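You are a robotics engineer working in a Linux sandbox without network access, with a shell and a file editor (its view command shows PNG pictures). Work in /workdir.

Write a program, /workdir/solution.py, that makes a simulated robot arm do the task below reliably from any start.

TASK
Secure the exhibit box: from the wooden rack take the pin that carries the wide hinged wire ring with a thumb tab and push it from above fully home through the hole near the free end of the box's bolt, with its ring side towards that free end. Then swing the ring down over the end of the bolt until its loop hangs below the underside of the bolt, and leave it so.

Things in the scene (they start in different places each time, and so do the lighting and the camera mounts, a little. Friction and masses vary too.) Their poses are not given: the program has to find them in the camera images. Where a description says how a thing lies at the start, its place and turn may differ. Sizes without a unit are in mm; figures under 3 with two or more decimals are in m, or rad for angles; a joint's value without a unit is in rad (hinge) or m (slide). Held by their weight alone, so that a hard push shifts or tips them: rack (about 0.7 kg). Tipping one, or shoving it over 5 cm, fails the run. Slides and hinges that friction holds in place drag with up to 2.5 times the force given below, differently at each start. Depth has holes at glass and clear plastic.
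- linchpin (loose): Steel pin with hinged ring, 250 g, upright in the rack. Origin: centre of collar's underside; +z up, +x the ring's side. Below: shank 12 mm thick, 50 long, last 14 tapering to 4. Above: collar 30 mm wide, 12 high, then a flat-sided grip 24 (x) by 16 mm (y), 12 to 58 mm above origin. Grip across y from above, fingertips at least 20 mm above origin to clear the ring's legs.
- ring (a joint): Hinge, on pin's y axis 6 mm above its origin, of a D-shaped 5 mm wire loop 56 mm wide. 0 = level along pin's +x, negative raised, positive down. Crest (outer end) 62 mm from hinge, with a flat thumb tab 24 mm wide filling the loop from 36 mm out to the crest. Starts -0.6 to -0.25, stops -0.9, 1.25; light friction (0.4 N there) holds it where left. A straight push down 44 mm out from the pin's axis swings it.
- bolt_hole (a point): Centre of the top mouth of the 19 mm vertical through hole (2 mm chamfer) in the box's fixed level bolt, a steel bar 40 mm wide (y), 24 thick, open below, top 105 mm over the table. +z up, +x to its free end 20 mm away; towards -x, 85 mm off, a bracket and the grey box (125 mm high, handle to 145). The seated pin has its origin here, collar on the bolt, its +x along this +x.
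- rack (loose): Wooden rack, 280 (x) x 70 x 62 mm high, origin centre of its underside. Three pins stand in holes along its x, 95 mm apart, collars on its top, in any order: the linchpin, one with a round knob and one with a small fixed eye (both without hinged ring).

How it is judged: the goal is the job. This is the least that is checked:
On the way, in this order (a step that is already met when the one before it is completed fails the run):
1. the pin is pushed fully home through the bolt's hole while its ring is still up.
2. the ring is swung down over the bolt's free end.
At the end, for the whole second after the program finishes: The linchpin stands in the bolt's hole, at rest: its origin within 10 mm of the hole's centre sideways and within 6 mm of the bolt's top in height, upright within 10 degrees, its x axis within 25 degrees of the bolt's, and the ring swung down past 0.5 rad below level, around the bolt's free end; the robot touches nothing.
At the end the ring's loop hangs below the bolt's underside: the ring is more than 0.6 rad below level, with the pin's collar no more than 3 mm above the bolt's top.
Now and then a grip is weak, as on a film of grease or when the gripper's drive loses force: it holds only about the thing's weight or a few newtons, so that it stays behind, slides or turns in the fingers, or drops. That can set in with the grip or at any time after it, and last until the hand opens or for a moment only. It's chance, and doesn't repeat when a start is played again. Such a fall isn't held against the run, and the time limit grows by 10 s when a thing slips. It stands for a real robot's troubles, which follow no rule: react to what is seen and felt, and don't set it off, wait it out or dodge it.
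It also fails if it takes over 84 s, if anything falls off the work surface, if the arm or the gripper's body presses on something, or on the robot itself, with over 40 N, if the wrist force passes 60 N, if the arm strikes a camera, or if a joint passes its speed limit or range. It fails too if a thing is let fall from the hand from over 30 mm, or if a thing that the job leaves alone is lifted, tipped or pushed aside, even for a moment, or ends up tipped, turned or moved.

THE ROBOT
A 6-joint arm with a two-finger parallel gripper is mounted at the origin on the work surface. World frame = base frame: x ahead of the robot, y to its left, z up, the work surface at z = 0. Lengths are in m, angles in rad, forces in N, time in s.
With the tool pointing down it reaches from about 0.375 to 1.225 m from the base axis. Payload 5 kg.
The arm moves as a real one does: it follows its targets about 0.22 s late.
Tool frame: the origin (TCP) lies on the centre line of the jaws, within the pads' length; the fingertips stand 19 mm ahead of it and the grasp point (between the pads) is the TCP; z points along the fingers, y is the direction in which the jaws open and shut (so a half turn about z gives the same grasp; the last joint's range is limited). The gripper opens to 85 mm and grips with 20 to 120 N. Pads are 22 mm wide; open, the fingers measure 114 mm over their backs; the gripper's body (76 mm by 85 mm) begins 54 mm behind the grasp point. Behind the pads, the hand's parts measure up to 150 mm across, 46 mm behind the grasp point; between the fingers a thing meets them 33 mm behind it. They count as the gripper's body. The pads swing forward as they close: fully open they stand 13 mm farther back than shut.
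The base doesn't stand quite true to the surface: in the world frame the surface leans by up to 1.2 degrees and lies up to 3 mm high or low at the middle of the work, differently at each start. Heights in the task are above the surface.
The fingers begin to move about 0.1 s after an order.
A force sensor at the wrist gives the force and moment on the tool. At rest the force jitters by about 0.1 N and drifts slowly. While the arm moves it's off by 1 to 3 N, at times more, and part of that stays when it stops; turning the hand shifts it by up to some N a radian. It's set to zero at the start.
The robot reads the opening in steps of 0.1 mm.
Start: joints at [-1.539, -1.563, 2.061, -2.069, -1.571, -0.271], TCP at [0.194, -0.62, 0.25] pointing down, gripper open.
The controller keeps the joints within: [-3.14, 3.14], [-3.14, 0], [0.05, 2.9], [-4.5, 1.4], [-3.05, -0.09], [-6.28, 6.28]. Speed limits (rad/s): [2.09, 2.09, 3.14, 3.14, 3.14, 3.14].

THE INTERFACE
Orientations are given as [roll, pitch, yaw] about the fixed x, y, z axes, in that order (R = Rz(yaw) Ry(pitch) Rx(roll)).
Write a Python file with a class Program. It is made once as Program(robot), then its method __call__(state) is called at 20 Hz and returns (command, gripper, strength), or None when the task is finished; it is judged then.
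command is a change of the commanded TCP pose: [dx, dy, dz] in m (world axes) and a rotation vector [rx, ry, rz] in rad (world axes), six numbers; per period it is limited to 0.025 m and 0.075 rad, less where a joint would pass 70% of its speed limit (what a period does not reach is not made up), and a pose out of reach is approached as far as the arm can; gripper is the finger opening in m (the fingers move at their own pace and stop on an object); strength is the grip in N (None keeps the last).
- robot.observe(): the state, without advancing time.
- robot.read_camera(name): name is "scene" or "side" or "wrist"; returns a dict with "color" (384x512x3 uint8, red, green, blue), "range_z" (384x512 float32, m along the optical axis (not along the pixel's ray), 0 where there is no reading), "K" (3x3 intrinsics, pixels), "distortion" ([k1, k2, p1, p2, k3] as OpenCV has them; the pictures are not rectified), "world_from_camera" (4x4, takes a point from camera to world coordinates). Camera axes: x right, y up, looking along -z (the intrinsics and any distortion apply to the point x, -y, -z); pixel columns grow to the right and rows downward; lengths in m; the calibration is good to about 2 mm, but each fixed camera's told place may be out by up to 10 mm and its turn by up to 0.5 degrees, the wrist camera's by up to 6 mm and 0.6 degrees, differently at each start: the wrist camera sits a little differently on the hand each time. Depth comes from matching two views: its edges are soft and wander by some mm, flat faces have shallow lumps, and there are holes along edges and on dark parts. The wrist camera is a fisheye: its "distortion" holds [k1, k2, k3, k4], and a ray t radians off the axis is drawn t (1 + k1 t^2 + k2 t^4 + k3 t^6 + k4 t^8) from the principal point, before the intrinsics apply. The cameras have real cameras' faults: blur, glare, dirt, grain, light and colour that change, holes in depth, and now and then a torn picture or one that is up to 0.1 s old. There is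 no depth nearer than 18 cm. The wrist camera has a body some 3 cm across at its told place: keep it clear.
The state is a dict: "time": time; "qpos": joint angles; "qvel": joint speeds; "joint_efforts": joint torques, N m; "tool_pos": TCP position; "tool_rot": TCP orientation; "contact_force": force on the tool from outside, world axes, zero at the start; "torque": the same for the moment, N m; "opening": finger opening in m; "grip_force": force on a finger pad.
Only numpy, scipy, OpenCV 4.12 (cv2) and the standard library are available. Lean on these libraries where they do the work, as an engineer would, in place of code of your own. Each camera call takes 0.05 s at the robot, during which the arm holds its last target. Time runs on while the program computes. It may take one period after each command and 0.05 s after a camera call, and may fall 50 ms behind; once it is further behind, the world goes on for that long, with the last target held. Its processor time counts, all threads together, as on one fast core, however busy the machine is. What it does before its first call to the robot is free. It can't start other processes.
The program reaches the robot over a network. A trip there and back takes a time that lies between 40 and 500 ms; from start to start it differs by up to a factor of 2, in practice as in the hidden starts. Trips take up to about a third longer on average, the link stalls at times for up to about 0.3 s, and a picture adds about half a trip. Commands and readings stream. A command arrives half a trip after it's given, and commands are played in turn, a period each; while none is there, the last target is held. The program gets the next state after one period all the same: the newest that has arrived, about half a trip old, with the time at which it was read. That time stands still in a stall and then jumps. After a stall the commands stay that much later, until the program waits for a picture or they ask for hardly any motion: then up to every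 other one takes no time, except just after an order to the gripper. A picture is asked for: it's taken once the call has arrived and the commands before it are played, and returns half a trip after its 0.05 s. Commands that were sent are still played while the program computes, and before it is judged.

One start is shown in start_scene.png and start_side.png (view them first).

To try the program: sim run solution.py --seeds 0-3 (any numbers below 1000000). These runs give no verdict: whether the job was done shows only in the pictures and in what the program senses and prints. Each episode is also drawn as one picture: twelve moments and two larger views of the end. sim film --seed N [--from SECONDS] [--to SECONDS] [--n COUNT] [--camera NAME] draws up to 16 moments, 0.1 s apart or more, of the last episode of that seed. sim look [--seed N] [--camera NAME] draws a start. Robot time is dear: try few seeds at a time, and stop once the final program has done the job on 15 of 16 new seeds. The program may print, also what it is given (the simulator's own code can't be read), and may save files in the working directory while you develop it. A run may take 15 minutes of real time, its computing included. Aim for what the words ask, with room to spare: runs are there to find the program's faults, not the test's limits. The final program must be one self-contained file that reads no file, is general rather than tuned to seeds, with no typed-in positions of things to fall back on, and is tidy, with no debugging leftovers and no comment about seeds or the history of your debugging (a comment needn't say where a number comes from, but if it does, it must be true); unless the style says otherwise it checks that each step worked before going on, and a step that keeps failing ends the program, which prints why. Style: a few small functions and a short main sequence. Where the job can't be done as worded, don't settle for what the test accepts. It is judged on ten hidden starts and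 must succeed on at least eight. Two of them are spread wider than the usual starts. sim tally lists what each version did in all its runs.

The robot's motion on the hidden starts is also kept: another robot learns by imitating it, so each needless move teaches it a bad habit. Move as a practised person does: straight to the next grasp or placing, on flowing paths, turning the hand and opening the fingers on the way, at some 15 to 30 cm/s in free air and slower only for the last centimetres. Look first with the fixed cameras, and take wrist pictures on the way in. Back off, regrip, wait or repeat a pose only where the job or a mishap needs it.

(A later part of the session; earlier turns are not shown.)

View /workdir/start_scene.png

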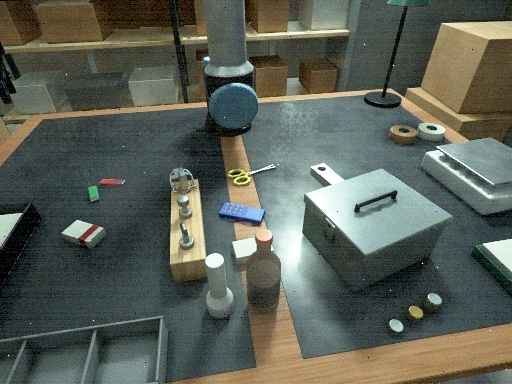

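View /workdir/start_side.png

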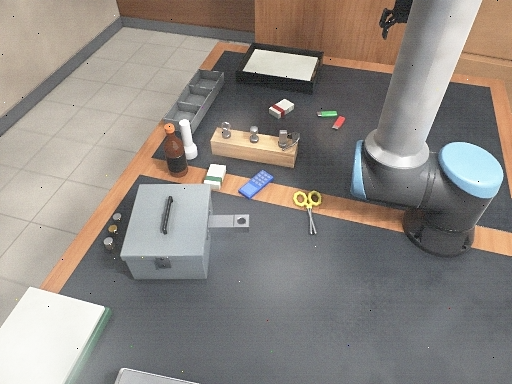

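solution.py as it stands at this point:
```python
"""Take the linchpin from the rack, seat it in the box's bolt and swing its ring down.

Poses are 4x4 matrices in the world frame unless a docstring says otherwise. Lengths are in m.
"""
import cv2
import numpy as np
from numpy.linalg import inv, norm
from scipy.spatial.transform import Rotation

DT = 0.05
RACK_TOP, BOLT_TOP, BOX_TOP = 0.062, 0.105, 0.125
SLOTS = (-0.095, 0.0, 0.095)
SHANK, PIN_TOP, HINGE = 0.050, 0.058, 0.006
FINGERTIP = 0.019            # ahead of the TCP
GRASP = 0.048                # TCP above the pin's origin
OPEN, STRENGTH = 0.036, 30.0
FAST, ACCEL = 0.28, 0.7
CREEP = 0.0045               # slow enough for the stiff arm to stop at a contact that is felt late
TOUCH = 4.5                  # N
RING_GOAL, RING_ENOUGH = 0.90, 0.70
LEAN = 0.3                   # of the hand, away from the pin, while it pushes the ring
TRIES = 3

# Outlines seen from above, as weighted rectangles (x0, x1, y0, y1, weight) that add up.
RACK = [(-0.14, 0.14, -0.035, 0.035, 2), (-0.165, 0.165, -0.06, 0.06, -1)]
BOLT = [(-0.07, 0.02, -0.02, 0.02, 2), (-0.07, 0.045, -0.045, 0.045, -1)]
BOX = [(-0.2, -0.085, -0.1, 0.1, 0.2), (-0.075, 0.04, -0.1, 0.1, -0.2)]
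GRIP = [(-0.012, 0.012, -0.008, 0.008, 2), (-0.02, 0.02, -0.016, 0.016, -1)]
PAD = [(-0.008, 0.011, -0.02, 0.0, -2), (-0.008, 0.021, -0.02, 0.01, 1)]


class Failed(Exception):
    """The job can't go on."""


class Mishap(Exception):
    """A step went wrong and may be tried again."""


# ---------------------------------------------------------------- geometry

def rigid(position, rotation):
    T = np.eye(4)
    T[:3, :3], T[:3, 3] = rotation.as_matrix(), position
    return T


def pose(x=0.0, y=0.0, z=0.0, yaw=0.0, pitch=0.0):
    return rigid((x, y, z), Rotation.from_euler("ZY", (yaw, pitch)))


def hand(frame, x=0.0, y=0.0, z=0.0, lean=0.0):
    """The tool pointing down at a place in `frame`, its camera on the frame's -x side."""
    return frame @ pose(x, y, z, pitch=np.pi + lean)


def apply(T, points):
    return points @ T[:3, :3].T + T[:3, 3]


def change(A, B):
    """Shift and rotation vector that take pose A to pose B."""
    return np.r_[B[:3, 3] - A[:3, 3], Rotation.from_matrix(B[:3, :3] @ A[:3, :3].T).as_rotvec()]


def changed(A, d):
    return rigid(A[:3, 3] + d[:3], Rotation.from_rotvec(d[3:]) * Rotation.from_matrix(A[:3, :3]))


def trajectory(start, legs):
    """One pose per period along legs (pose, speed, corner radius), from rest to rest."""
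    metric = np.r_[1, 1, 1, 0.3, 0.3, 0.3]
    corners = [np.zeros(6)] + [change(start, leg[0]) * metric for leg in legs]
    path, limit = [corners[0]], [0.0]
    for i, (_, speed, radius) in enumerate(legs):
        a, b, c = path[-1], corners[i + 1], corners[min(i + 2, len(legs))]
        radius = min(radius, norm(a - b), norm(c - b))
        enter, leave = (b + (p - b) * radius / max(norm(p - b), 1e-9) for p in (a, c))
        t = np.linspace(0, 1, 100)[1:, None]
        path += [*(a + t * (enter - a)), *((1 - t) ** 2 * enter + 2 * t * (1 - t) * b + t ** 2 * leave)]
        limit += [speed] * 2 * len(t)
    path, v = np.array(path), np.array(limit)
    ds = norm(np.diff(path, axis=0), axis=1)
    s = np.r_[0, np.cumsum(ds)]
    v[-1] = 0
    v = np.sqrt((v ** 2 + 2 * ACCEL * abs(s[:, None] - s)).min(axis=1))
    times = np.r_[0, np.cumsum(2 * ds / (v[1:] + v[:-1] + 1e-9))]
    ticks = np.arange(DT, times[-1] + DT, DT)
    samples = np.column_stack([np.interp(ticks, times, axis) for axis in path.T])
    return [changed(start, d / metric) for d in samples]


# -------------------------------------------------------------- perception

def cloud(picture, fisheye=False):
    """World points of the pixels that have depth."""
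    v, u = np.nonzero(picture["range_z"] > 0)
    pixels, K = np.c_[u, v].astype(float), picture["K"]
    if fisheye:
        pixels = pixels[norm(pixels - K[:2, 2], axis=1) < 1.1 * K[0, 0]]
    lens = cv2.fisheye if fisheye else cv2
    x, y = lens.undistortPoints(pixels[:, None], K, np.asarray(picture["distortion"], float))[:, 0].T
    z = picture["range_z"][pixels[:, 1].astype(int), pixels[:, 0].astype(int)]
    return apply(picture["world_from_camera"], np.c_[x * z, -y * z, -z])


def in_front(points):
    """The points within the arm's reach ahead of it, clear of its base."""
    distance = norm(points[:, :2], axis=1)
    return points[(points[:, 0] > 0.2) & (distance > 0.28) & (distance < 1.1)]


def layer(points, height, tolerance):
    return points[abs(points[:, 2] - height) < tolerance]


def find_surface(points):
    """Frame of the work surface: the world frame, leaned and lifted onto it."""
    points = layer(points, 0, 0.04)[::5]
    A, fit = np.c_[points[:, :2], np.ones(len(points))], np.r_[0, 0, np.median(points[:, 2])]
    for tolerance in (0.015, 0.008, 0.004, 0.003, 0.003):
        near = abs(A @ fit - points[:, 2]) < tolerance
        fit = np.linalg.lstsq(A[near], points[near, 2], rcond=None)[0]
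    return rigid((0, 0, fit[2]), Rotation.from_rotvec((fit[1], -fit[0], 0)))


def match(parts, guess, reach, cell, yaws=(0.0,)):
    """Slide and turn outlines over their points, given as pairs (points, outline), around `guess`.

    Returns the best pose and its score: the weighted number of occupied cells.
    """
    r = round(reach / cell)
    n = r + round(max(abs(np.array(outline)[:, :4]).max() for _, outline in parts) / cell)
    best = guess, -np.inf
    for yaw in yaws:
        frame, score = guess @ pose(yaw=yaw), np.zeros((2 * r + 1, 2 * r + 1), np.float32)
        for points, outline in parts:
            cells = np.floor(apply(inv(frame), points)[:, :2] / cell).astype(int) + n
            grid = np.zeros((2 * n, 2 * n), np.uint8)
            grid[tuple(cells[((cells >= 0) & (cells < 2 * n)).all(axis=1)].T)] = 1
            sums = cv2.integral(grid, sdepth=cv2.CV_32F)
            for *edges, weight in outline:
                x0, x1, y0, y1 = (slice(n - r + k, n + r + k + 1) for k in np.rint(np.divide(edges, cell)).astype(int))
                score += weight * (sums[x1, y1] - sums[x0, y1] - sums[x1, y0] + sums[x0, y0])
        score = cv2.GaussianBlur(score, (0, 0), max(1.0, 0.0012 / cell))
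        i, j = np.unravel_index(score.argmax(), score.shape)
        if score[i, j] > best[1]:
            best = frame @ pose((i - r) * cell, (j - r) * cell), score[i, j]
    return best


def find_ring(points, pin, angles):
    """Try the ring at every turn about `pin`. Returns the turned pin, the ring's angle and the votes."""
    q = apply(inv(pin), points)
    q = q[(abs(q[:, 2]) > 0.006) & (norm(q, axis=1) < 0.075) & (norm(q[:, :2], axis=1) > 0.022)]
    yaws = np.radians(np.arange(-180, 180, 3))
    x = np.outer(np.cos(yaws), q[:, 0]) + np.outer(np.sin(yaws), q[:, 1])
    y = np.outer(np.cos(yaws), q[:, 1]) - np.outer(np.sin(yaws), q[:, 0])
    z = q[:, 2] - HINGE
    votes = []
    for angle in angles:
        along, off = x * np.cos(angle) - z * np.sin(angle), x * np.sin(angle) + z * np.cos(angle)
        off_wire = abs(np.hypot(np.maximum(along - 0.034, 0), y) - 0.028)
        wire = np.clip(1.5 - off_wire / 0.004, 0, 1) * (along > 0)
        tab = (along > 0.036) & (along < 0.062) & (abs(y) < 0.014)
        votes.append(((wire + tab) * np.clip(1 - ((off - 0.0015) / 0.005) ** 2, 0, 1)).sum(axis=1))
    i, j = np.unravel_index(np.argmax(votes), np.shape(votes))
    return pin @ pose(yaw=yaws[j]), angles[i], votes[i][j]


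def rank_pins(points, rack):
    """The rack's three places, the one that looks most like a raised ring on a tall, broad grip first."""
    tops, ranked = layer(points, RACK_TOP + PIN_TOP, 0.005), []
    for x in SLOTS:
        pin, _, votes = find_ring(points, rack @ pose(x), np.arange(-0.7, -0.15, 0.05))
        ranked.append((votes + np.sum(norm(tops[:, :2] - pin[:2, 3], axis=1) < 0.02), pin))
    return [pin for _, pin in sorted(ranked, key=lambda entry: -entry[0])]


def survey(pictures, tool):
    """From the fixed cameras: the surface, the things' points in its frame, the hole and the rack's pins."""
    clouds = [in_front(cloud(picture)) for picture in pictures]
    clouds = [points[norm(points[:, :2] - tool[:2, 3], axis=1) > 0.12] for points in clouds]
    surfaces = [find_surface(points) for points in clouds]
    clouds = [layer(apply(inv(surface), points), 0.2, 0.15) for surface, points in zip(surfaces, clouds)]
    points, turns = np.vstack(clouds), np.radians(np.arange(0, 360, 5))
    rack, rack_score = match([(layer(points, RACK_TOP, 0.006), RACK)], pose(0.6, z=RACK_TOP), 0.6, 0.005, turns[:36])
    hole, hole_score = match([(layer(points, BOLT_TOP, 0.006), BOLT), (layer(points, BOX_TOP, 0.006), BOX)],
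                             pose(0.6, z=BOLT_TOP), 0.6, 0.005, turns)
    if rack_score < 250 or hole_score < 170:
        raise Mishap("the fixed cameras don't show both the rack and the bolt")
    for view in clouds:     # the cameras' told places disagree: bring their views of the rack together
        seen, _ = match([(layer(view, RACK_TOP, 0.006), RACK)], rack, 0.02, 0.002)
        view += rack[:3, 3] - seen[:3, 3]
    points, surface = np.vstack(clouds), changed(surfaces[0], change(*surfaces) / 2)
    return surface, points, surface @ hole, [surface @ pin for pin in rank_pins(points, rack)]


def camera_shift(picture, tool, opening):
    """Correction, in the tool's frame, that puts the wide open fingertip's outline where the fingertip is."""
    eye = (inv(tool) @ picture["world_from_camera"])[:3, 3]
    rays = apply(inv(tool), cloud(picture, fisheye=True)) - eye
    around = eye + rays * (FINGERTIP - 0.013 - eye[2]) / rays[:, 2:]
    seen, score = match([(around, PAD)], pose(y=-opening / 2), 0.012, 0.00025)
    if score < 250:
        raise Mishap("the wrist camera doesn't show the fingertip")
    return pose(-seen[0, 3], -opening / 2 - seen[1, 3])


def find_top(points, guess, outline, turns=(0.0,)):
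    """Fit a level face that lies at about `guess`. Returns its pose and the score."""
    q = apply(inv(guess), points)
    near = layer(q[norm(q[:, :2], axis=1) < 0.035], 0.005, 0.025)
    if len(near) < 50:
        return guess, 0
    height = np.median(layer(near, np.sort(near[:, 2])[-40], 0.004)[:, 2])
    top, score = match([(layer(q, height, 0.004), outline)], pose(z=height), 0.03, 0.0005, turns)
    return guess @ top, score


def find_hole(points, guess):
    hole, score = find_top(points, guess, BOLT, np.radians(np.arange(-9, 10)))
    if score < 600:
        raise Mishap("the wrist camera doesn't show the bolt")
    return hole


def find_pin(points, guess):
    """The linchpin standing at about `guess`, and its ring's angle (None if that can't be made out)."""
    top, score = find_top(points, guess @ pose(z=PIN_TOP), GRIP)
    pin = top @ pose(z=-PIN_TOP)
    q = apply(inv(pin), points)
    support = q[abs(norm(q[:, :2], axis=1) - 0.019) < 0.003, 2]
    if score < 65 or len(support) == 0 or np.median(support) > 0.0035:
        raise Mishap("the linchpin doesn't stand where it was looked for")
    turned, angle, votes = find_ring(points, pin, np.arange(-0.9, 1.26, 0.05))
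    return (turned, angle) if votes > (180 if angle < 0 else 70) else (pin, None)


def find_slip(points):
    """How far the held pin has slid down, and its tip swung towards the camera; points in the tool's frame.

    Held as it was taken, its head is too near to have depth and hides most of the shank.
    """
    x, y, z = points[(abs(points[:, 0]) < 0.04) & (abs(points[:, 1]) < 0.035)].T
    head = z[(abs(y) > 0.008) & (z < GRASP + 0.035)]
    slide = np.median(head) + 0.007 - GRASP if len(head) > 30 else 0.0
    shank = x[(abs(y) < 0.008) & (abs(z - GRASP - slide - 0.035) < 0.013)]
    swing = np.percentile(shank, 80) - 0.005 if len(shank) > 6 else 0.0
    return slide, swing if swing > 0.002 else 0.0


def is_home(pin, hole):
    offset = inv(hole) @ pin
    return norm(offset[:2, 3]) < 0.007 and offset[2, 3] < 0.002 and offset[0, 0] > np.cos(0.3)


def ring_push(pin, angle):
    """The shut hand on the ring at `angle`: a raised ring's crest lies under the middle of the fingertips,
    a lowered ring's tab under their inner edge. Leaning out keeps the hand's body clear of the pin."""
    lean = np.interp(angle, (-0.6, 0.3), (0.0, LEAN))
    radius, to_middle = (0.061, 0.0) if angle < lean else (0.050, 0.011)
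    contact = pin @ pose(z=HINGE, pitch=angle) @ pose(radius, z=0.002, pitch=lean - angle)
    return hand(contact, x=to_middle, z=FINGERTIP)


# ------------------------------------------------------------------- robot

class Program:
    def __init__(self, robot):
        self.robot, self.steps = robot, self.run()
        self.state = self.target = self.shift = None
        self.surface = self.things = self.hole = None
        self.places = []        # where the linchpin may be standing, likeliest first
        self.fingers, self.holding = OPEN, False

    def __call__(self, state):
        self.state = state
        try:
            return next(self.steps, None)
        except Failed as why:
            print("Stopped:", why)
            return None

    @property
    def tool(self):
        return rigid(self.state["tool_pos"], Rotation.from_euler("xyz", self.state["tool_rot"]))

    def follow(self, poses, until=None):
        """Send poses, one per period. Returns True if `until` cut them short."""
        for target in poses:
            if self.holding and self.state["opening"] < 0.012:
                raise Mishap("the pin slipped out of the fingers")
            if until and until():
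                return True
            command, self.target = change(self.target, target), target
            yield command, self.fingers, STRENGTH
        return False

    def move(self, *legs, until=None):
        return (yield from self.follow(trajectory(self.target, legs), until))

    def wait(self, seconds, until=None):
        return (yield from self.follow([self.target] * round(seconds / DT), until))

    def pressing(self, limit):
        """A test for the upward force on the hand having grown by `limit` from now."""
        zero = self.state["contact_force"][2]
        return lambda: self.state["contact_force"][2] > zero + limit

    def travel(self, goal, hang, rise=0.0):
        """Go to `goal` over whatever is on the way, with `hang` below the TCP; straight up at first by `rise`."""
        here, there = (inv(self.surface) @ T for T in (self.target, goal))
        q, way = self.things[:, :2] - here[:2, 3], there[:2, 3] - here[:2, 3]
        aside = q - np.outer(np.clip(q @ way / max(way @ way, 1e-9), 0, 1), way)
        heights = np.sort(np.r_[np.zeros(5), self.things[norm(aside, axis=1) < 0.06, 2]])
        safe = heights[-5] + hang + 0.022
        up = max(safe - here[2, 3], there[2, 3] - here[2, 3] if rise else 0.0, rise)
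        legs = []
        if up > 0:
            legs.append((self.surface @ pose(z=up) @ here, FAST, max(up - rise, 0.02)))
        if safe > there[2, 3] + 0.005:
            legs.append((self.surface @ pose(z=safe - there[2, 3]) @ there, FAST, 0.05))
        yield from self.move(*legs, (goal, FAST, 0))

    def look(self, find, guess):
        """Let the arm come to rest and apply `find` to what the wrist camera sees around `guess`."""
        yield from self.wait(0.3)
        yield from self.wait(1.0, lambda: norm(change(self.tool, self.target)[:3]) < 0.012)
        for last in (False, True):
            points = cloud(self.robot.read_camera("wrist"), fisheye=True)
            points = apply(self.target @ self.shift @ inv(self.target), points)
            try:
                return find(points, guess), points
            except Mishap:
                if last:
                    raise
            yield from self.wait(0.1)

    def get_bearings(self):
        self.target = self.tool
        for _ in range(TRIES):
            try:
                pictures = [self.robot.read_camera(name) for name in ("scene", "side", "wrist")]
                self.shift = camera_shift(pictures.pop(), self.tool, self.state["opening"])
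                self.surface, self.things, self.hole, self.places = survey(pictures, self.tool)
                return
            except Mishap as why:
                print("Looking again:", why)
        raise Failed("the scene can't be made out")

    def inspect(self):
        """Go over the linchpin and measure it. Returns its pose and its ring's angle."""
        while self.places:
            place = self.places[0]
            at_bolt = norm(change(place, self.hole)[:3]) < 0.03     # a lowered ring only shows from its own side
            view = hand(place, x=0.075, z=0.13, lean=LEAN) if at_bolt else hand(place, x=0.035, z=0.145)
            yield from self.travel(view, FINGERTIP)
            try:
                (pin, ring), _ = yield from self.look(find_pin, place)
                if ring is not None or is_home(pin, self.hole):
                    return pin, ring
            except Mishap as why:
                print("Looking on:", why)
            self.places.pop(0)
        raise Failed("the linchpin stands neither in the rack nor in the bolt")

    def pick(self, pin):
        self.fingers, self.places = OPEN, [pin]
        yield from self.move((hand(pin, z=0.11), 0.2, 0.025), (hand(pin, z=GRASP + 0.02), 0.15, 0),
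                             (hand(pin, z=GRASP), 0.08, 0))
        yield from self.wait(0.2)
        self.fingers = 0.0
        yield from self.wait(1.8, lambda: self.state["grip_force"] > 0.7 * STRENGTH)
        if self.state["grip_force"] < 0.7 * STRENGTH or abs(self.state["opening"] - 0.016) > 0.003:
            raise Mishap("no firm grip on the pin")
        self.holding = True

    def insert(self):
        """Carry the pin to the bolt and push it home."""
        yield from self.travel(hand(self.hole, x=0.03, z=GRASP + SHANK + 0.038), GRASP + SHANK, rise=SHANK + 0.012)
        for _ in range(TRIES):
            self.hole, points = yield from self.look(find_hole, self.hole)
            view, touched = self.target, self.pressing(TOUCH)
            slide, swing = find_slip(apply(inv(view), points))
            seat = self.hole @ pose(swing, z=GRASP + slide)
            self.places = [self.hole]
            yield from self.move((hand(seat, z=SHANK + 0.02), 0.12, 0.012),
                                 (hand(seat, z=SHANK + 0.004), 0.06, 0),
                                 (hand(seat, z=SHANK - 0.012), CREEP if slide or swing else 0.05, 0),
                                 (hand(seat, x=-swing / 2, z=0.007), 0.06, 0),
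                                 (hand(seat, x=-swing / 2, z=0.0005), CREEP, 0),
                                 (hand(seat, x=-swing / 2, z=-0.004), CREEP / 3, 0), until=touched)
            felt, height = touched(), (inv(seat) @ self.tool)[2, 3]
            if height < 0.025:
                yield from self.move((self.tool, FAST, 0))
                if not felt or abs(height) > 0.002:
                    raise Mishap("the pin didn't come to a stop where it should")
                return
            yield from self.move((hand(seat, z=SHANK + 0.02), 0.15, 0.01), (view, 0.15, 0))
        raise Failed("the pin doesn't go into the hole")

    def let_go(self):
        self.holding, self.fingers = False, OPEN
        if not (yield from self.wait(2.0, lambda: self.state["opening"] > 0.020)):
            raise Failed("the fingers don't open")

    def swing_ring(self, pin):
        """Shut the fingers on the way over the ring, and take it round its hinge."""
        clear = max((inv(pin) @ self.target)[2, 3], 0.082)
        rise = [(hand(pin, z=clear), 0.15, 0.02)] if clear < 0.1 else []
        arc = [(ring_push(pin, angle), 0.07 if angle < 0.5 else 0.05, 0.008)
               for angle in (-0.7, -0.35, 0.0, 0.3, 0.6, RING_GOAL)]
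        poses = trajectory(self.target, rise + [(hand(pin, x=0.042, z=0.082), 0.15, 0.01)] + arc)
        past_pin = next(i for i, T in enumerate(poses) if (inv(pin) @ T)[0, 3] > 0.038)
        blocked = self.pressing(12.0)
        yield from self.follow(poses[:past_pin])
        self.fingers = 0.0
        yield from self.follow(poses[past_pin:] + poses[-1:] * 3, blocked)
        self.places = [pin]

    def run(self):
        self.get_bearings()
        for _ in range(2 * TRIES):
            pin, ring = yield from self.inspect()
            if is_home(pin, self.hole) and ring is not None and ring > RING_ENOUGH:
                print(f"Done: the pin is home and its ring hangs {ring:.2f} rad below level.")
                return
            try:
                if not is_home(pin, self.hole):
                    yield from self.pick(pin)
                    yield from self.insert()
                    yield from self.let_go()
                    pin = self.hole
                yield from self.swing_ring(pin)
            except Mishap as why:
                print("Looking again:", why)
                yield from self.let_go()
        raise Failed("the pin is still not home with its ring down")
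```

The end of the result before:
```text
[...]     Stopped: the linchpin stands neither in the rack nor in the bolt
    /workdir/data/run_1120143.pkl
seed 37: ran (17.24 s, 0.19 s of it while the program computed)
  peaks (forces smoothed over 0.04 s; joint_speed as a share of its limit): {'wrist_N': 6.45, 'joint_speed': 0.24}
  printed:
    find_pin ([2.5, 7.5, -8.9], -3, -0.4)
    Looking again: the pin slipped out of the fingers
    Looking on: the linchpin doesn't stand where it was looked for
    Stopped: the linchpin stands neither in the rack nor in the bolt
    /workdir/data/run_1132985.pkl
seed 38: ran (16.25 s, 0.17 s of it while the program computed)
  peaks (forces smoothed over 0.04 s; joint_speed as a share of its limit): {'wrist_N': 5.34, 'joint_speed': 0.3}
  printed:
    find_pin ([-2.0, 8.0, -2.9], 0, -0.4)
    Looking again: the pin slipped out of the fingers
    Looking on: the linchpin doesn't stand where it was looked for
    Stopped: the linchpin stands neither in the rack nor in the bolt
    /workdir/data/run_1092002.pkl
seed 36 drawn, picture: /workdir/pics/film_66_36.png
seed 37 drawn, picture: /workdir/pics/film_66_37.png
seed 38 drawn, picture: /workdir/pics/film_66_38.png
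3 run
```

```bash
cd /workdir; python3 - <<'E'
import sys,pickle;sys.path.insert(0,'.');from solution import *
rows=[]
for a in(1120143,1132985,1092002):
    d=pickle.load(open(f'data/run_{a}.pkl','rb'));p={n:c for n,i,c,T in d['pics']}
    rows.append(np.hstack([cv2.resize(p['scene']['color'][130:290,130:370,::-1],None,fx=2.4,fy=2.4,interpolation=cv2.INTER_CUBIC),cv2.resize(p['side']['color'][110:270,130:370,::-1],None,fx=2.4,fy=2.4,interpolation=cv2.INTER_CUBIC),cv2.resize(p['wrist']['color'][100:260,120:330,::-1],None,fx=2.4,fy=2.4,interpolation=cv2.INTER_CUBIC)]))
cv2.imwrite('dev/a.png',np.vstack(rows))
E
```

View /workdir/dev/a.png

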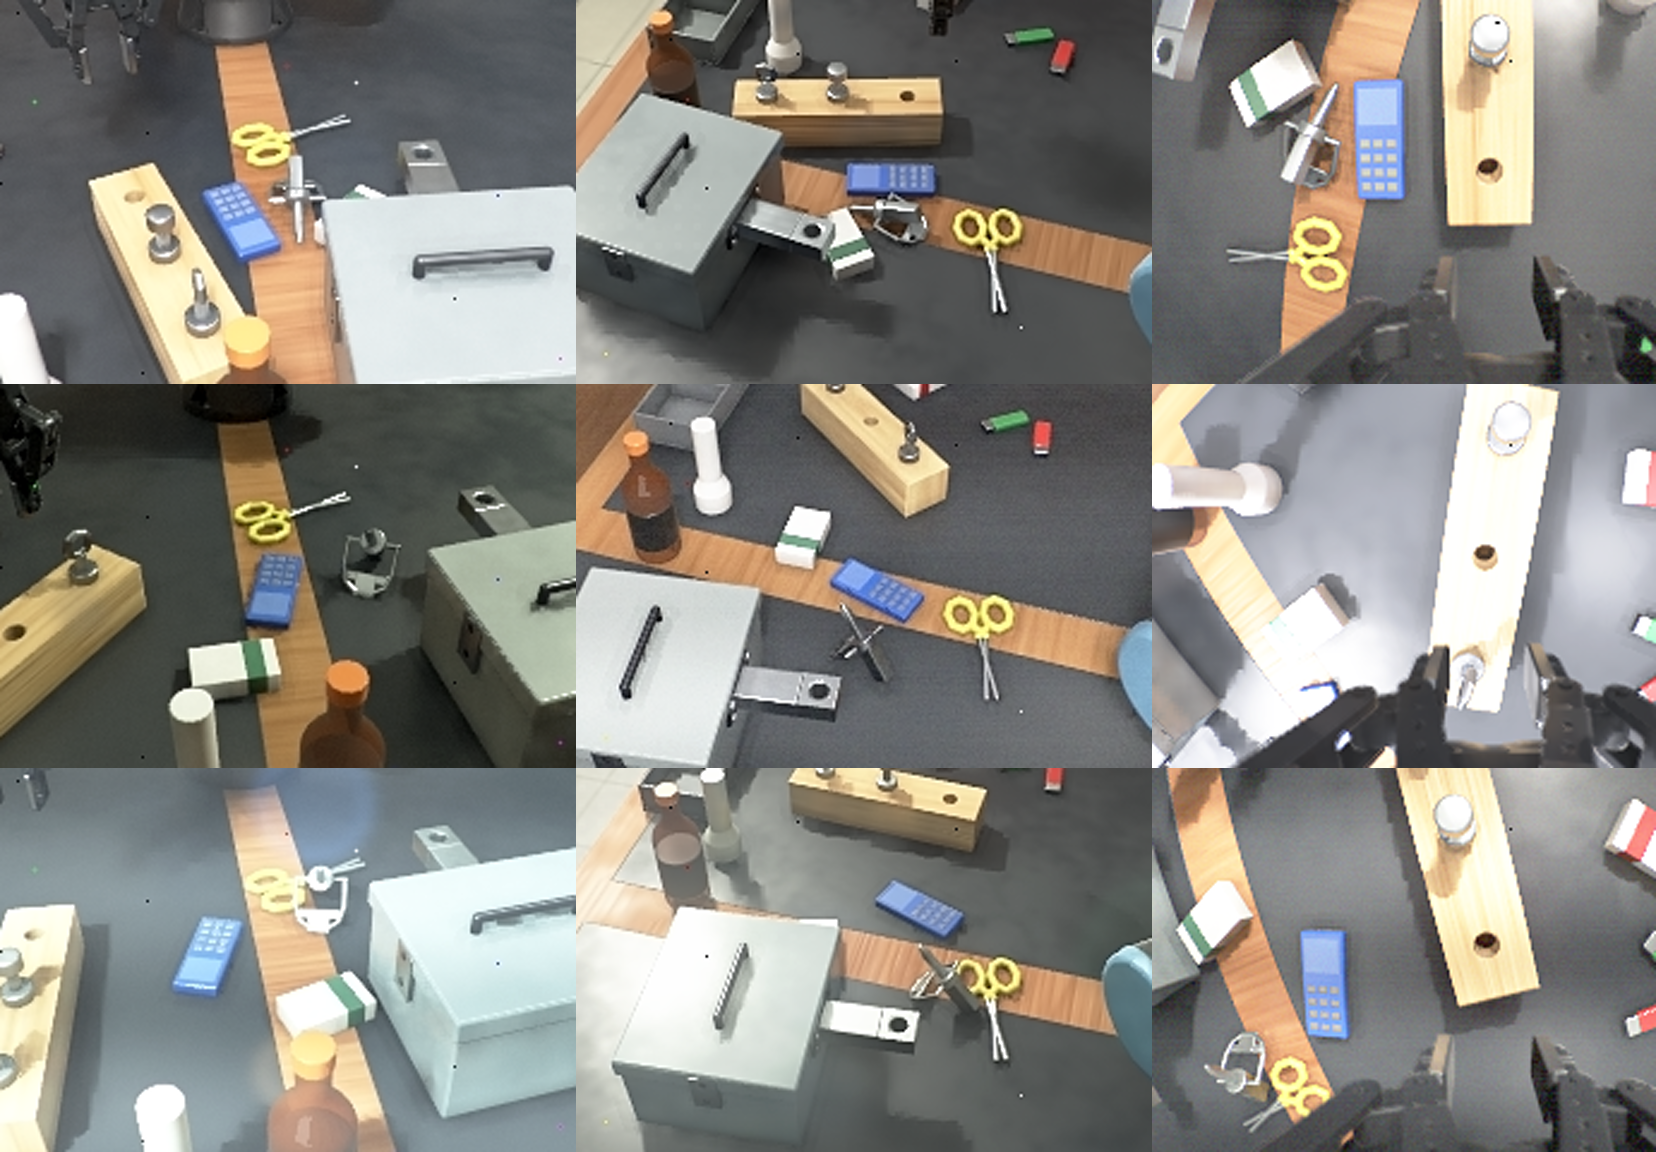

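```bash
cd /workdir; python3 - <<'E'
s=open('solution.py').read()
def rep(a,b):
    global s
    assert s.count(a)==1,a
    s=s.replace(a,b)
rep('''class Mishap(Exception):
    """A step went wrong and may be tried again."""
''','''class Unseen(Failed):
    """A picture doesn't show what it was taken for."""


class Mishap(Exception):
    """A step went wrong, and it is safe to open the hand and look again."""
''')
for m in ['''"the fixed cameras don't''','''"the wrist camera doesn't show the fingertip''','''"the wrist camera doesn't show the bolt''','''"the linchpin doesn't stand''']:
    rep('Mishap('+m,'Unseen('+m)
i=s.index('        for last in (False, True):');j=s.index('    def inspect')
s=s[:i]+'''
        def attempt():
            points = cloud(self.robot.read_camera("wrist"), fisheye=True)
            self.state = self.robot.observe()
            points = apply(self.target @ self.shift @ inv(self.target), points)
            return find(points, guess), points
        return with_retakes(attempt)

    def get_bearings(self):
        self.target = self.tool
        pictures = [self.robot.read_camera(name) for name in ("scene", "side", "wrist")]
        self.shift = camera_shift(pictures.pop(), self.target, self.state["opening"])
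        self.surface, self.things, self.hole, self.places = survey(pictures, self.target)

'''+s[j:]
rep('''def cloud(picture''','''def with_retakes(attempt):
    for _ in range(TRIES - 1):
        try:
            return attempt()
        except Unseen as why:
            print("Taking another picture:", why)
    return attempt()


def cloud(picture''')
rep("        self.get_bearings()","        with_retakes(self.get_bearings)")
rep('''            except Mishap as why:
                print("Looking on:"''','''            except Unseen as why:
                print("Looking on:"''')
rep("CREEP = 0.0045               #","CREEP = 0.004                #")
rep('''    rack, rack_score = match([(layer(points, RACK_TOP, 0.006), RACK)], pose(0.6, z=RACK_TOP), 0.6, 0.005, turns[:36])
''','''    rack, rack_score = match([(layer(points, RACK_TOP, 0.006), RACK)],
                             pose(REACH / 2, z=RACK_TOP), REACH / 2, 0.005, turns[turns < np.pi])
''')
rep("pose(0.6, z=BOLT_TOP), 0.6, 0.005, turns)","pose(REACH / 2, z=BOLT_TOP), REACH / 2, 0.005, turns)")
rep("(distance < 1.1)","(distance < REACH)")
rep("FINGERTIP = 0.019 ","REACH = 1.2\nFINGERTIP = 0.019 ")
rep("TOUCH = 4.5                  # N","TOUCH = 4.5                  # N of added upward force that count as contact")
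rep('''    clouds = [points[norm(points[:, :2] - tool[:2, 3], axis=1) > 0.12] for points in clouds]
''','')
rep("in_front(cloud(picture)) for","in_front(cloud(picture), tool) for")
rep('''def in_front(points):
    """The points within the arm's reach ahead of it, clear of its base."""
    distance = norm(points[:, :2], axis=1)
    return points[(points[:, 0] > 0.2) & (distance > 0.28) & (distance < REACH)]
''','''def in_front(points, tool):
    """The points within the arm's reach ahead of it, without its own base and hand."""
    from_base, from_hand = norm(points[:, :2], axis=1), norm(points[:, :2] - tool[:2, 3], axis=1)
    return points[(points[:, 0] > 0.2) & (from_base > 0.28) & (from_base < REACH) & (from_hand > 0.12)]
''')
rep('''"""Carry the pin to the bolt and push it home."""''','''"""Carry the pin to the bolt and push it home; if its tip catches at the mouth, back off and look again."""''')
open('solution.py','w').write(s)
E
cat solution.py; awk 'length>120' solution.py; sim run solution.py --seeds 100
```

```text
"""Take the linchpin from the rack, seat it in the box's bolt and swing its ring down.

Poses are 4x4 matrices in the world frame unless a docstring says otherwise. Lengths are in m.
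"""
import cv2
import numpy as np
from numpy.linalg import inv, norm
from scipy.spatial.transform import Rotation

DT = 0.05
RACK_TOP, BOLT_TOP, BOX_TOP = 0.062, 0.105, 0.125
SLOTS = (-0.095, 0.0, 0.095)
SHANK, PIN_TOP, HINGE = 0.050, 0.058, 0.006
REACH = 1.2
FINGERTIP = 0.019            # ahead of the TCP
GRASP = 0.048                # TCP above the pin's origin
OPEN, STRENGTH = 0.036, 30.0
FAST, ACCEL = 0.28, 0.7
CREEP = 0.004                # slow enough for the stiff arm to stop at a contact that is felt late
TOUCH = 4.5                  # N of added upward force that count as contact
RING_GOAL, RING_ENOUGH = 0.90, 0.70
LEAN = 0.3                   # of the hand, away from the pin, while it pushes the ring
TRIES = 3

# Outlines seen from above, as weighted rectangles (x0, x1, y0, y1, weight) that add up.
RACK = [(-0.14, 0.14, -0.035, 0.035, 2), (-0.165, 0.165, -0.06, 0.06, -1)]
BOLT = [(-0.07, 0.02, -0.02, 0.02, 2), (-0.07, 0.045, -0.045, 0.045, -1)]
BOX = [(-0.2, -0.085, -0.1, 0.1, 0.2), (-0.075, 0.04, -0.1, 0.1, -0.2)]
GRIP = [(-0.012, 0.012, -0.008, 0.008, 2), (-0.02, 0.02, -0.016, 0.016, -1)]
PAD = [(-0.008, 0.011, -0.02, 0.0, -2), (-0.008, 0.021, -0.02, 0.01, 1)]


class Failed(Exception):
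    """The job can't go on."""


class Unseen(Failed):
    """A picture doesn't show what it was taken for."""


class Mishap(Exception):
    """A step went wrong, and it is safe to open the hand and look again."""


# ---------------------------------------------------------------- geometry

def rigid(position, rotation):
    T = np.eye(4)
    T[:3, :3], T[:3, 3] = rotation.as_matrix(), position
    return T


def pose(x=0.0, y=0.0, z=0.0, yaw=0.0, pitch=0.0):
    return rigid((x, y, z), Rotation.from_euler("ZY", (yaw, pitch)))


def hand(frame, x=0.0, y=0.0, z=0.0, lean=0.0):
    """The tool pointing down at a place in `frame`, its camera on the frame's -x side."""
    return frame @ pose(x, y, z, pitch=np.pi + lean)


def apply(T, points):
    return points @ T[:3, :3].T + T[:3, 3]


def change(A, B):
    """Shift and rotation vector that take pose A to pose B."""
    return np.r_[B[:3, 3] - A[:3, 3], Rotation.from_matrix(B[:3, :3] @ A[:3, :3].T).as_rotvec()]


def changed(A, d):
    return rigid(A[:3, 3] + d[:3], Rotation.from_rotvec(d[3:]) * Rotation.from_matrix(A[:3, :3]))


def trajectory(start, legs):
    """One pose per period along legs (pose, speed, corner radius), from rest to rest."""
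    metric = np.r_[1, 1, 1, 0.3, 0.3, 0.3]
    corners = [np.zeros(6)] + [change(start, leg[0]) * metric for leg in legs]
    path, limit = [corners[0]], [0.0]
    for i, (_, speed, radius) in enumerate(legs):
        a, b, c = path[-1], corners[i + 1], corners[min(i + 2, len(legs))]
        radius = min(radius, norm(a - b), norm(c - b))
        enter, leave = (b + (p - b) * radius / max(norm(p - b), 1e-9) for p in (a, c))
        t = np.linspace(0, 1, 100)[1:, None]
        path += [*(a + t * (enter - a)), *((1 - t) ** 2 * enter + 2 * t * (1 - t) * b + t ** 2 * leave)]
        limit += [speed] * 2 * len(t)
    path, v = np.array(path), np.array(limit)
    ds = norm(np.diff(path, axis=0), axis=1)
    s = np.r_[0, np.cumsum(ds)]
    v[-1] = 0
    v = np.sqrt((v ** 2 + 2 * ACCEL * abs(s[:, None] - s)).min(axis=1))
    times = np.r_[0, np.cumsum(2 * ds / (v[1:] + v[:-1] + 1e-9))]
    ticks = np.arange(DT, times[-1] + DT, DT)
    samples = np.column_stack([np.interp(ticks, times, axis) for axis in path.T])
    return [changed(start, d / metric) for d in samples]


# -------------------------------------------------------------- perception

def with_retakes(attempt):
    for _ in range(TRIES - 1):
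        try:
            return attempt()
        except Unseen as why:
            print("Taking another picture:", why)
    return attempt()


def cloud(picture, fisheye=False):
    """World points of the pixels that have depth."""
    v, u = np.nonzero(picture["range_z"] > 0)
    pixels, K = np.c_[u, v].astype(float), picture["K"]
    if fisheye:
        pixels = pixels[norm(pixels - K[:2, 2], axis=1) < 1.1 * K[0, 0]]
    lens = cv2.fisheye if fisheye else cv2
    x, y = lens.undistortPoints(pixels[:, None], K, np.asarray(picture["distortion"], float))[:, 0].T
    z = picture["range_z"][pixels[:, 1].astype(int), pixels[:, 0].astype(int)]
    return apply(picture["world_from_camera"], np.c_[x * z, -y * z, -z])


def in_front(points, tool):
    """The points within the arm's reach ahead of it, without its own base and hand."""
    from_base, from_hand = norm(points[:, :2], axis=1), norm(points[:, :2] - tool[:2, 3], axis=1)
    return points[(points[:, 0] > 0.2) & (from_base > 0.28) & (from_base < REACH) & (from_hand > 0.12)]


def layer(points, height, tolerance):
    return points[abs(points[:, 2] - height) < tolerance]


def find_surface(points):
    """Frame of the work surface: the world frame, leaned and lifted onto it."""
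    points = layer(points, 0, 0.04)[::5]
    A, fit = np.c_[points[:, :2], np.ones(len(points))], np.r_[0, 0, np.median(points[:, 2])]
    for tolerance in (0.015, 0.008, 0.004, 0.003, 0.003):
        near = abs(A @ fit - points[:, 2]) < tolerance
        fit = np.linalg.lstsq(A[near], points[near, 2], rcond=None)[0]
    return rigid((0, 0, fit[2]), Rotation.from_rotvec((fit[1], -fit[0], 0)))


def match(parts, guess, reach, cell, yaws=(0.0,)):
    """Slide and turn outlines over their points, given as pairs (points, outline), around `guess`.

    Returns the best pose and its score: the weighted number of occupied cells.
    """
    r = round(reach / cell)
    n = r + round(max(abs(np.array(outline)[:, :4]).max() for _, outline in parts) / cell)
    best = guess, -np.inf
    for yaw in yaws:
        frame, score = guess @ pose(yaw=yaw), np.zeros((2 * r + 1, 2 * r + 1), np.float32)
        for points, outline in parts:
            cells = np.floor(apply(inv(frame), points)[:, :2] / cell).astype(int) + n
            grid = np.zeros((2 * n, 2 * n), np.uint8)
            grid[tuple(cells[((cells >= 0) & (cells < 2 * n)).all(axis=1)].T)] = 1
            sums = cv2.integral(grid, sdepth=cv2.CV_32F)
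            for *edges, weight in outline:
                x0, x1, y0, y1 = (slice(n - r + k, n + r + k + 1) for k in np.rint(np.divide(edges, cell)).astype(int))
                score += weight * (sums[x1, y1] - sums[x0, y1] - sums[x1, y0] + sums[x0, y0])
        score = cv2.GaussianBlur(score, (0, 0), max(1.0, 0.0012 / cell))
        i, j = np.unravel_index(score.argmax(), score.shape)
        if score[i, j] > best[1]:
            best = frame @ pose((i - r) * cell, (j - r) * cell), score[i, j]
    return best


def find_ring(points, pin, angles):
    """Try the ring at every turn about `pin`. Returns the turned pin, the ring's angle and the votes."""
    q = apply(inv(pin), points)
    q = q[(abs(q[:, 2]) > 0.006) & (norm(q, axis=1) < 0.075) & (norm(q[:, :2], axis=1) > 0.022)]
    yaws = np.radians(np.arange(-180, 180, 3))
    x = np.outer(np.cos(yaws), q[:, 0]) + np.outer(np.sin(yaws), q[:, 1])
    y = np.outer(np.cos(yaws), q[:, 1]) - np.outer(np.sin(yaws), q[:, 0])
    z = q[:, 2] - HINGE
    votes = []
    for angle in angles:
        along, off = x * np.cos(angle) - z * np.sin(angle), x * np.sin(angle) + z * np.cos(angle)
        off_wire = abs(np.hypot(np.maximum(along - 0.034, 0), y) - 0.028)
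        wire = np.clip(1.5 - off_wire / 0.004, 0, 1) * (along > 0)
        tab = (along > 0.036) & (along < 0.062) & (abs(y) < 0.014)
        votes.append(((wire + tab) * np.clip(1 - ((off - 0.0015) / 0.005) ** 2, 0, 1)).sum(axis=1))
    i, j = np.unravel_index(np.argmax(votes), np.shape(votes))
    return pin @ pose(yaw=yaws[j]), angles[i], votes[i][j]


def rank_pins(points, rack):
    """The rack's three places, the one that looks most like a raised ring on a tall, broad grip first."""
    tops, ranked = layer(points, RACK_TOP + PIN_TOP, 0.005), []
    for x in SLOTS:
        pin, _, votes = find_ring(points, rack @ pose(x), np.arange(-0.7, -0.15, 0.05))
        ranked.append((votes + np.sum(norm(tops[:, :2] - pin[:2, 3], axis=1) < 0.02), pin))
    return [pin for _, pin in sorted(ranked, key=lambda entry: -entry[0])]


def survey(pictures, tool):
    """From the fixed cameras: the surface, the things' points in its frame, the hole and the rack's pins."""
    clouds = [in_front(cloud(picture), tool) for picture in pictures]
    surfaces = [find_surface(points) for points in clouds]
    clouds = [layer(apply(inv(surface), points), 0.2, 0.15) for surface, points in zip(surfaces, clouds)]
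    points, turns = np.vstack(clouds), np.radians(np.arange(0, 360, 5))
    rack, rack_score = match([(layer(points, RACK_TOP, 0.006), RACK)],
                             pose(REACH / 2, z=RACK_TOP), REACH / 2, 0.005, turns[turns < np.pi])
    hole, hole_score = match([(layer(points, BOLT_TOP, 0.006), BOLT), (layer(points, BOX_TOP, 0.006), BOX)],
                             pose(REACH / 2, z=BOLT_TOP), REACH / 2, 0.005, turns)
    if rack_score < 250 or hole_score < 170:
        raise Unseen("the fixed cameras don't show both the rack and the bolt")
    for view in clouds:     # the cameras' told places disagree: bring their views of the rack together
        seen, _ = match([(layer(view, RACK_TOP, 0.006), RACK)], rack, 0.02, 0.002)
        view += rack[:3, 3] - seen[:3, 3]
    points, surface = np.vstack(clouds), changed(surfaces[0], change(*surfaces) / 2)
    return surface, points, surface @ hole, [surface @ pin for pin in rank_pins(points, rack)]


def camera_shift(picture, tool, opening):
    """Correction, in the tool's frame, that puts the wide open fingertip's outline where the fingertip is."""
    eye = (inv(tool) @ picture["world_from_camera"])[:3, 3]
    rays = apply(inv(tool), cloud(picture, fisheye=True)) - eye
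    around = eye + rays * (FINGERTIP - 0.013 - eye[2]) / rays[:, 2:]
    seen, score = match([(around, PAD)], pose(y=-opening / 2), 0.012, 0.00025)
    if score < 250:
        raise Unseen("the wrist camera doesn't show the fingertip")
    return pose(-seen[0, 3], -opening / 2 - seen[1, 3])


def find_top(points, guess, outline, turns=(0.0,)):
    """Fit a level face that lies at about `guess`. Returns its pose and the score."""
    q = apply(inv(guess), points)
    near = layer(q[norm(q[:, :2], axis=1) < 0.035], 0.005, 0.025)
    if len(near) < 50:
        return guess, 0
    height = np.median(layer(near, np.sort(near[:, 2])[-40], 0.004)[:, 2])
    top, score = match([(layer(q, height, 0.004), outline)], pose(z=height), 0.03, 0.0005, turns)
    return guess @ top, score


def find_hole(points, guess):
    hole, score = find_top(points, guess, BOLT, np.radians(np.arange(-9, 10)))
    if score < 600:
        raise Unseen("the wrist camera doesn't show the bolt")
    return hole


def find_pin(points, guess):
    """The linchpin standing at about `guess`, and its ring's angle (None if that can't be made out)."""
    top, score = find_top(points, guess @ pose(z=PIN_TOP), GRIP)
    pin = top @ pose(z=-PIN_TOP)
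    q = apply(inv(pin), points)
    support = q[abs(norm(q[:, :2], axis=1) - 0.019) < 0.003, 2]
    if score < 65 or len(support) == 0 or np.median(support) > 0.0035:
        raise Unseen("the linchpin doesn't stand where it was looked for")
    turned, angle, votes = find_ring(points, pin, np.arange(-0.9, 1.26, 0.05))
    return (turned, angle) if votes > (180 if angle < 0 else 70) else (pin, None)


def find_slip(points):
    """How far the held pin has slid down, and its tip swung towards the camera; points in the tool's frame.

    Held as it was taken, its head is too near to have depth and hides most of the shank.
    """
    x, y, z = points[(abs(points[:, 0]) < 0.04) & (abs(points[:, 1]) < 0.035)].T
    head = z[(abs(y) > 0.008) & (z < GRASP + 0.035)]
    slide = np.median(head) + 0.007 - GRASP if len(head) > 30 else 0.0
    shank = x[(abs(y) < 0.008) & (abs(z - GRASP - slide - 0.035) < 0.013)]
    swing = np.percentile(shank, 80) - 0.005 if len(shank) > 6 else 0.0
    return slide, swing if swing > 0.002 else 0.0


def is_home(pin, hole):
    offset = inv(hole) @ pin
    return norm(offset[:2, 3]) < 0.007 and offset[2, 3] < 0.002 and offset[0, 0] > np.cos(0.3)


def ring_push(pin, angle):
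    """The shut hand on the ring at `angle`: a raised ring's crest lies under the middle of the fingertips,
    a lowered ring's tab under their inner edge. Leaning out keeps the hand's body clear of the pin."""
    lean = np.interp(angle, (-0.6, 0.3), (0.0, LEAN))
    radius, to_middle = (0.061, 0.0) if angle < lean else (0.050, 0.011)
    contact = pin @ pose(z=HINGE, pitch=angle) @ pose(radius, z=0.002, pitch=lean - angle)
    return hand(contact, x=to_middle, z=FINGERTIP)


# ------------------------------------------------------------------- robot

class Program:
    def __init__(self, robot):
        self.robot, self.steps = robot, self.run()
        self.state = self.target = self.shift = None
        self.surface = self.things = self.hole = None
        self.places = []        # where the linchpin may be standing, likeliest first
        self.fingers, self.holding = OPEN, False

    def __call__(self, state):
        self.state = state
        try:
            return next(self.steps, None)
        except Failed as why:
            print("Stopped:", why)
            return None

    @property
    def tool(self):
        return rigid(self.state["tool_pos"], Rotation.from_euler("xyz", self.state["tool_rot"]))

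    def follow(self, poses, until=None):
        """Send poses, one per period. Returns True if `until` cut them short."""
        for target in poses:
            if self.holding and self.state["opening"] < 0.012:
                raise Mishap("the pin slipped out of the fingers")
            if until and until():
                return True
            command, self.target = change(self.target, target), target
            yield command, self.fingers, STRENGTH
        return False

    def move(self, *legs, until=None):
        return (yield from self.follow(trajectory(self.target, legs), until))

    def wait(self, seconds, until=None):
        return (yield from self.follow([self.target] * round(seconds / DT), until))

    def pressing(self, limit):
        """A test for the upward force on the hand having grown by `limit` from now."""
        zero = self.state["contact_force"][2]
        return lambda: self.state["contact_force"][2] > zero + limit

    def travel(self, goal, hang, rise=0.0):
        """Go to `goal` over whatever is on the way, with `hang` below the TCP; straight up at first by `rise`."""
        here, there = (inv(self.surface) @ T for T in (self.target, goal))
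        q, way = self.things[:, :2] - here[:2, 3], there[:2, 3] - here[:2, 3]
        aside = q - np.outer(np.clip(q @ way / max(way @ way, 1e-9), 0, 1), way)
        heights = np.sort(np.r_[np.zeros(5), self.things[norm(aside, axis=1) < 0.06, 2]])
        safe = heights[-5] + hang + 0.022
        up = max(safe - here[2, 3], there[2, 3] - here[2, 3] if rise else 0.0, rise)
        legs = []
        if up > 0:
            legs.append((self.surface @ pose(z=up) @ here, FAST, max(up - rise, 0.02)))
        if safe > there[2, 3] + 0.005:
            legs.append((self.surface @ pose(z=safe - there[2, 3]) @ there, FAST, 0.05))
        yield from self.move(*legs, (goal, FAST, 0))

    def look(self, find, guess):
        """Let the arm come to rest and apply `find` to what the wrist camera sees around `guess`."""
        yield from self.wait(0.3)
        yield from self.wait(1.0, lambda: norm(change(self.tool, self.target)[:3]) < 0.012)

        def attempt():
            points = cloud(self.robot.read_camera("wrist"), fisheye=True)
            self.state = self.robot.observe()
            points = apply(self.target @ self.shift @ inv(self.target), points)
            return find(points, guess), points
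        return with_retakes(attempt)

    def get_bearings(self):
        self.target = self.tool
        pictures = [self.robot.read_camera(name) for name in ("scene", "side", "wrist")]
        self.shift = camera_shift(pictures.pop(), self.target, self.state["opening"])
        self.surface, self.things, self.hole, self.places = survey(pictures, self.target)

    def inspect(self):
        """Go over the linchpin and measure it. Returns its pose and its ring's angle."""
        while self.places:
            place = self.places[0]
            at_bolt = norm(change(place, self.hole)[:3]) < 0.03     # a lowered ring only shows from its own side
            view = hand(place, x=0.075, z=0.13, lean=LEAN) if at_bolt else hand(place, x=0.035, z=0.145)
            yield from self.travel(view, FINGERTIP)
            try:
                (pin, ring), _ = yield from self.look(find_pin, place)
                if ring is not None or is_home(pin, self.hole):
                    return pin, ring
            except Unseen as why:
                print("Looking on:", why)
            self.places.pop(0)
        raise Failed("the linchpin stands neither in the rack nor in the bolt")

    def pick(self, pin):
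        self.fingers, self.places = OPEN, [pin]
        yield from self.move((hand(pin, z=0.11), 0.2, 0.025), (hand(pin, z=GRASP + 0.02), 0.15, 0),
                             (hand(pin, z=GRASP), 0.08, 0))
        yield from self.wait(0.2)
        self.fingers = 0.0
        yield from self.wait(1.8, lambda: self.state["grip_force"] > 0.7 * STRENGTH)
        if self.state["grip_force"] < 0.7 * STRENGTH or abs(self.state["opening"] - 0.016) > 0.003:
            raise Mishap("no firm grip on the pin")
        self.holding = True

    def insert(self):
        """Carry the pin to the bolt and push it home; if its tip catches at the mouth, back off and look again."""
        yield from self.travel(hand(self.hole, x=0.03, z=GRASP + SHANK + 0.038), GRASP + SHANK, rise=SHANK + 0.012)
        for _ in range(TRIES):
            self.hole, points = yield from self.look(find_hole, self.hole)
            view, touched = self.target, self.pressing(TOUCH)
            slide, swing = find_slip(apply(inv(view), points))
            seat = self.hole @ pose(swing, z=GRASP + slide)
            self.places = [self.hole]
            yield from self.move((hand(seat, z=SHANK + 0.02), 0.12, 0.012),
                                 (hand(seat, z=SHANK + 0.004), 0.06, 0),
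                                 (hand(seat, z=SHANK - 0.012), CREEP if slide or swing else 0.05, 0),
                                 (hand(seat, x=-swing / 2, z=0.007), 0.06, 0),
                                 (hand(seat, x=-swing / 2, z=0.0005), CREEP, 0),
                                 (hand(seat, x=-swing / 2, z=-0.004), CREEP / 3, 0), until=touched)
            felt, height = touched(), (inv(seat) @ self.tool)[2, 3]
            if height < 0.025:
                yield from self.move((self.tool, FAST, 0))
                if not felt or abs(height) > 0.002:
                    raise Mishap("the pin didn't come to a stop where it should")
                return
            yield from self.move((hand(seat, z=SHANK + 0.02), 0.15, 0.01), (view, 0.15, 0))
        raise Failed("the pin doesn't go into the hole")

    def let_go(self):
        self.holding, self.fingers = False, OPEN
        if not (yield from self.wait(2.0, lambda: self.state["opening"] > 0.020)):
            raise Failed("the fingers don't open")

    def swing_ring(self, pin):
        """Shut the fingers on the way over the ring, and take it round its hinge."""
        clear = max((inv(pin) @ self.target)[2, 3], 0.082)
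        rise = [(hand(pin, z=clear), 0.15, 0.02)] if clear < 0.1 else []
        arc = [(ring_push(pin, angle), 0.07 if angle < 0.5 else 0.05, 0.008)
               for angle in (-0.7, -0.35, 0.0, 0.3, 0.6, RING_GOAL)]
        poses = trajectory(self.target, rise + [(hand(pin, x=0.042, z=0.082), 0.15, 0.01)] + arc)
        past_pin = next(i for i, T in enumerate(poses) if (inv(pin) @ T)[0, 3] > 0.038)
        blocked = self.pressing(12.0)
        yield from self.follow(poses[:past_pin])
        self.fingers = 0.0
        yield from self.follow(poses[past_pin:] + poses[-1:] * 3, blocked)
        self.places = [pin]

    def run(self):
        with_retakes(self.get_bearings)
        for _ in range(2 * TRIES):
            pin, ring = yield from self.inspect()
            if is_home(pin, self.hole) and ring is not None and ring > RING_ENOUGH:
                print(f"Done: the pin is home and its ring hangs {ring:.2f} rad below level.")
                return
            try:
                if not is_home(pin, self.hole):
                    yield from self.pick(pin)
                    yield from self.insert()
                    yield from self.let_go()
                    pin = self.hole
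                yield from self.swing_ring(pin)
            except Mishap as why:
                print("Looking again:", why)
                yield from self.let_go()
        raise Failed("the pin is still not home with its ring down")
seed 100: ran (21.79 s, 0.16 s of it while the program computed)
  peaks (forces smoothed over 0.04 s; joint_speed as a share of its limit): {'wrist_N': 8.27, 'joint_speed': 0.29}
  printed:
    Done: the pin is home and its ring hangs 0.85 rad below level.
seed 100 drawn, picture: /workdir/pics/film_67_100.png
1 run
```

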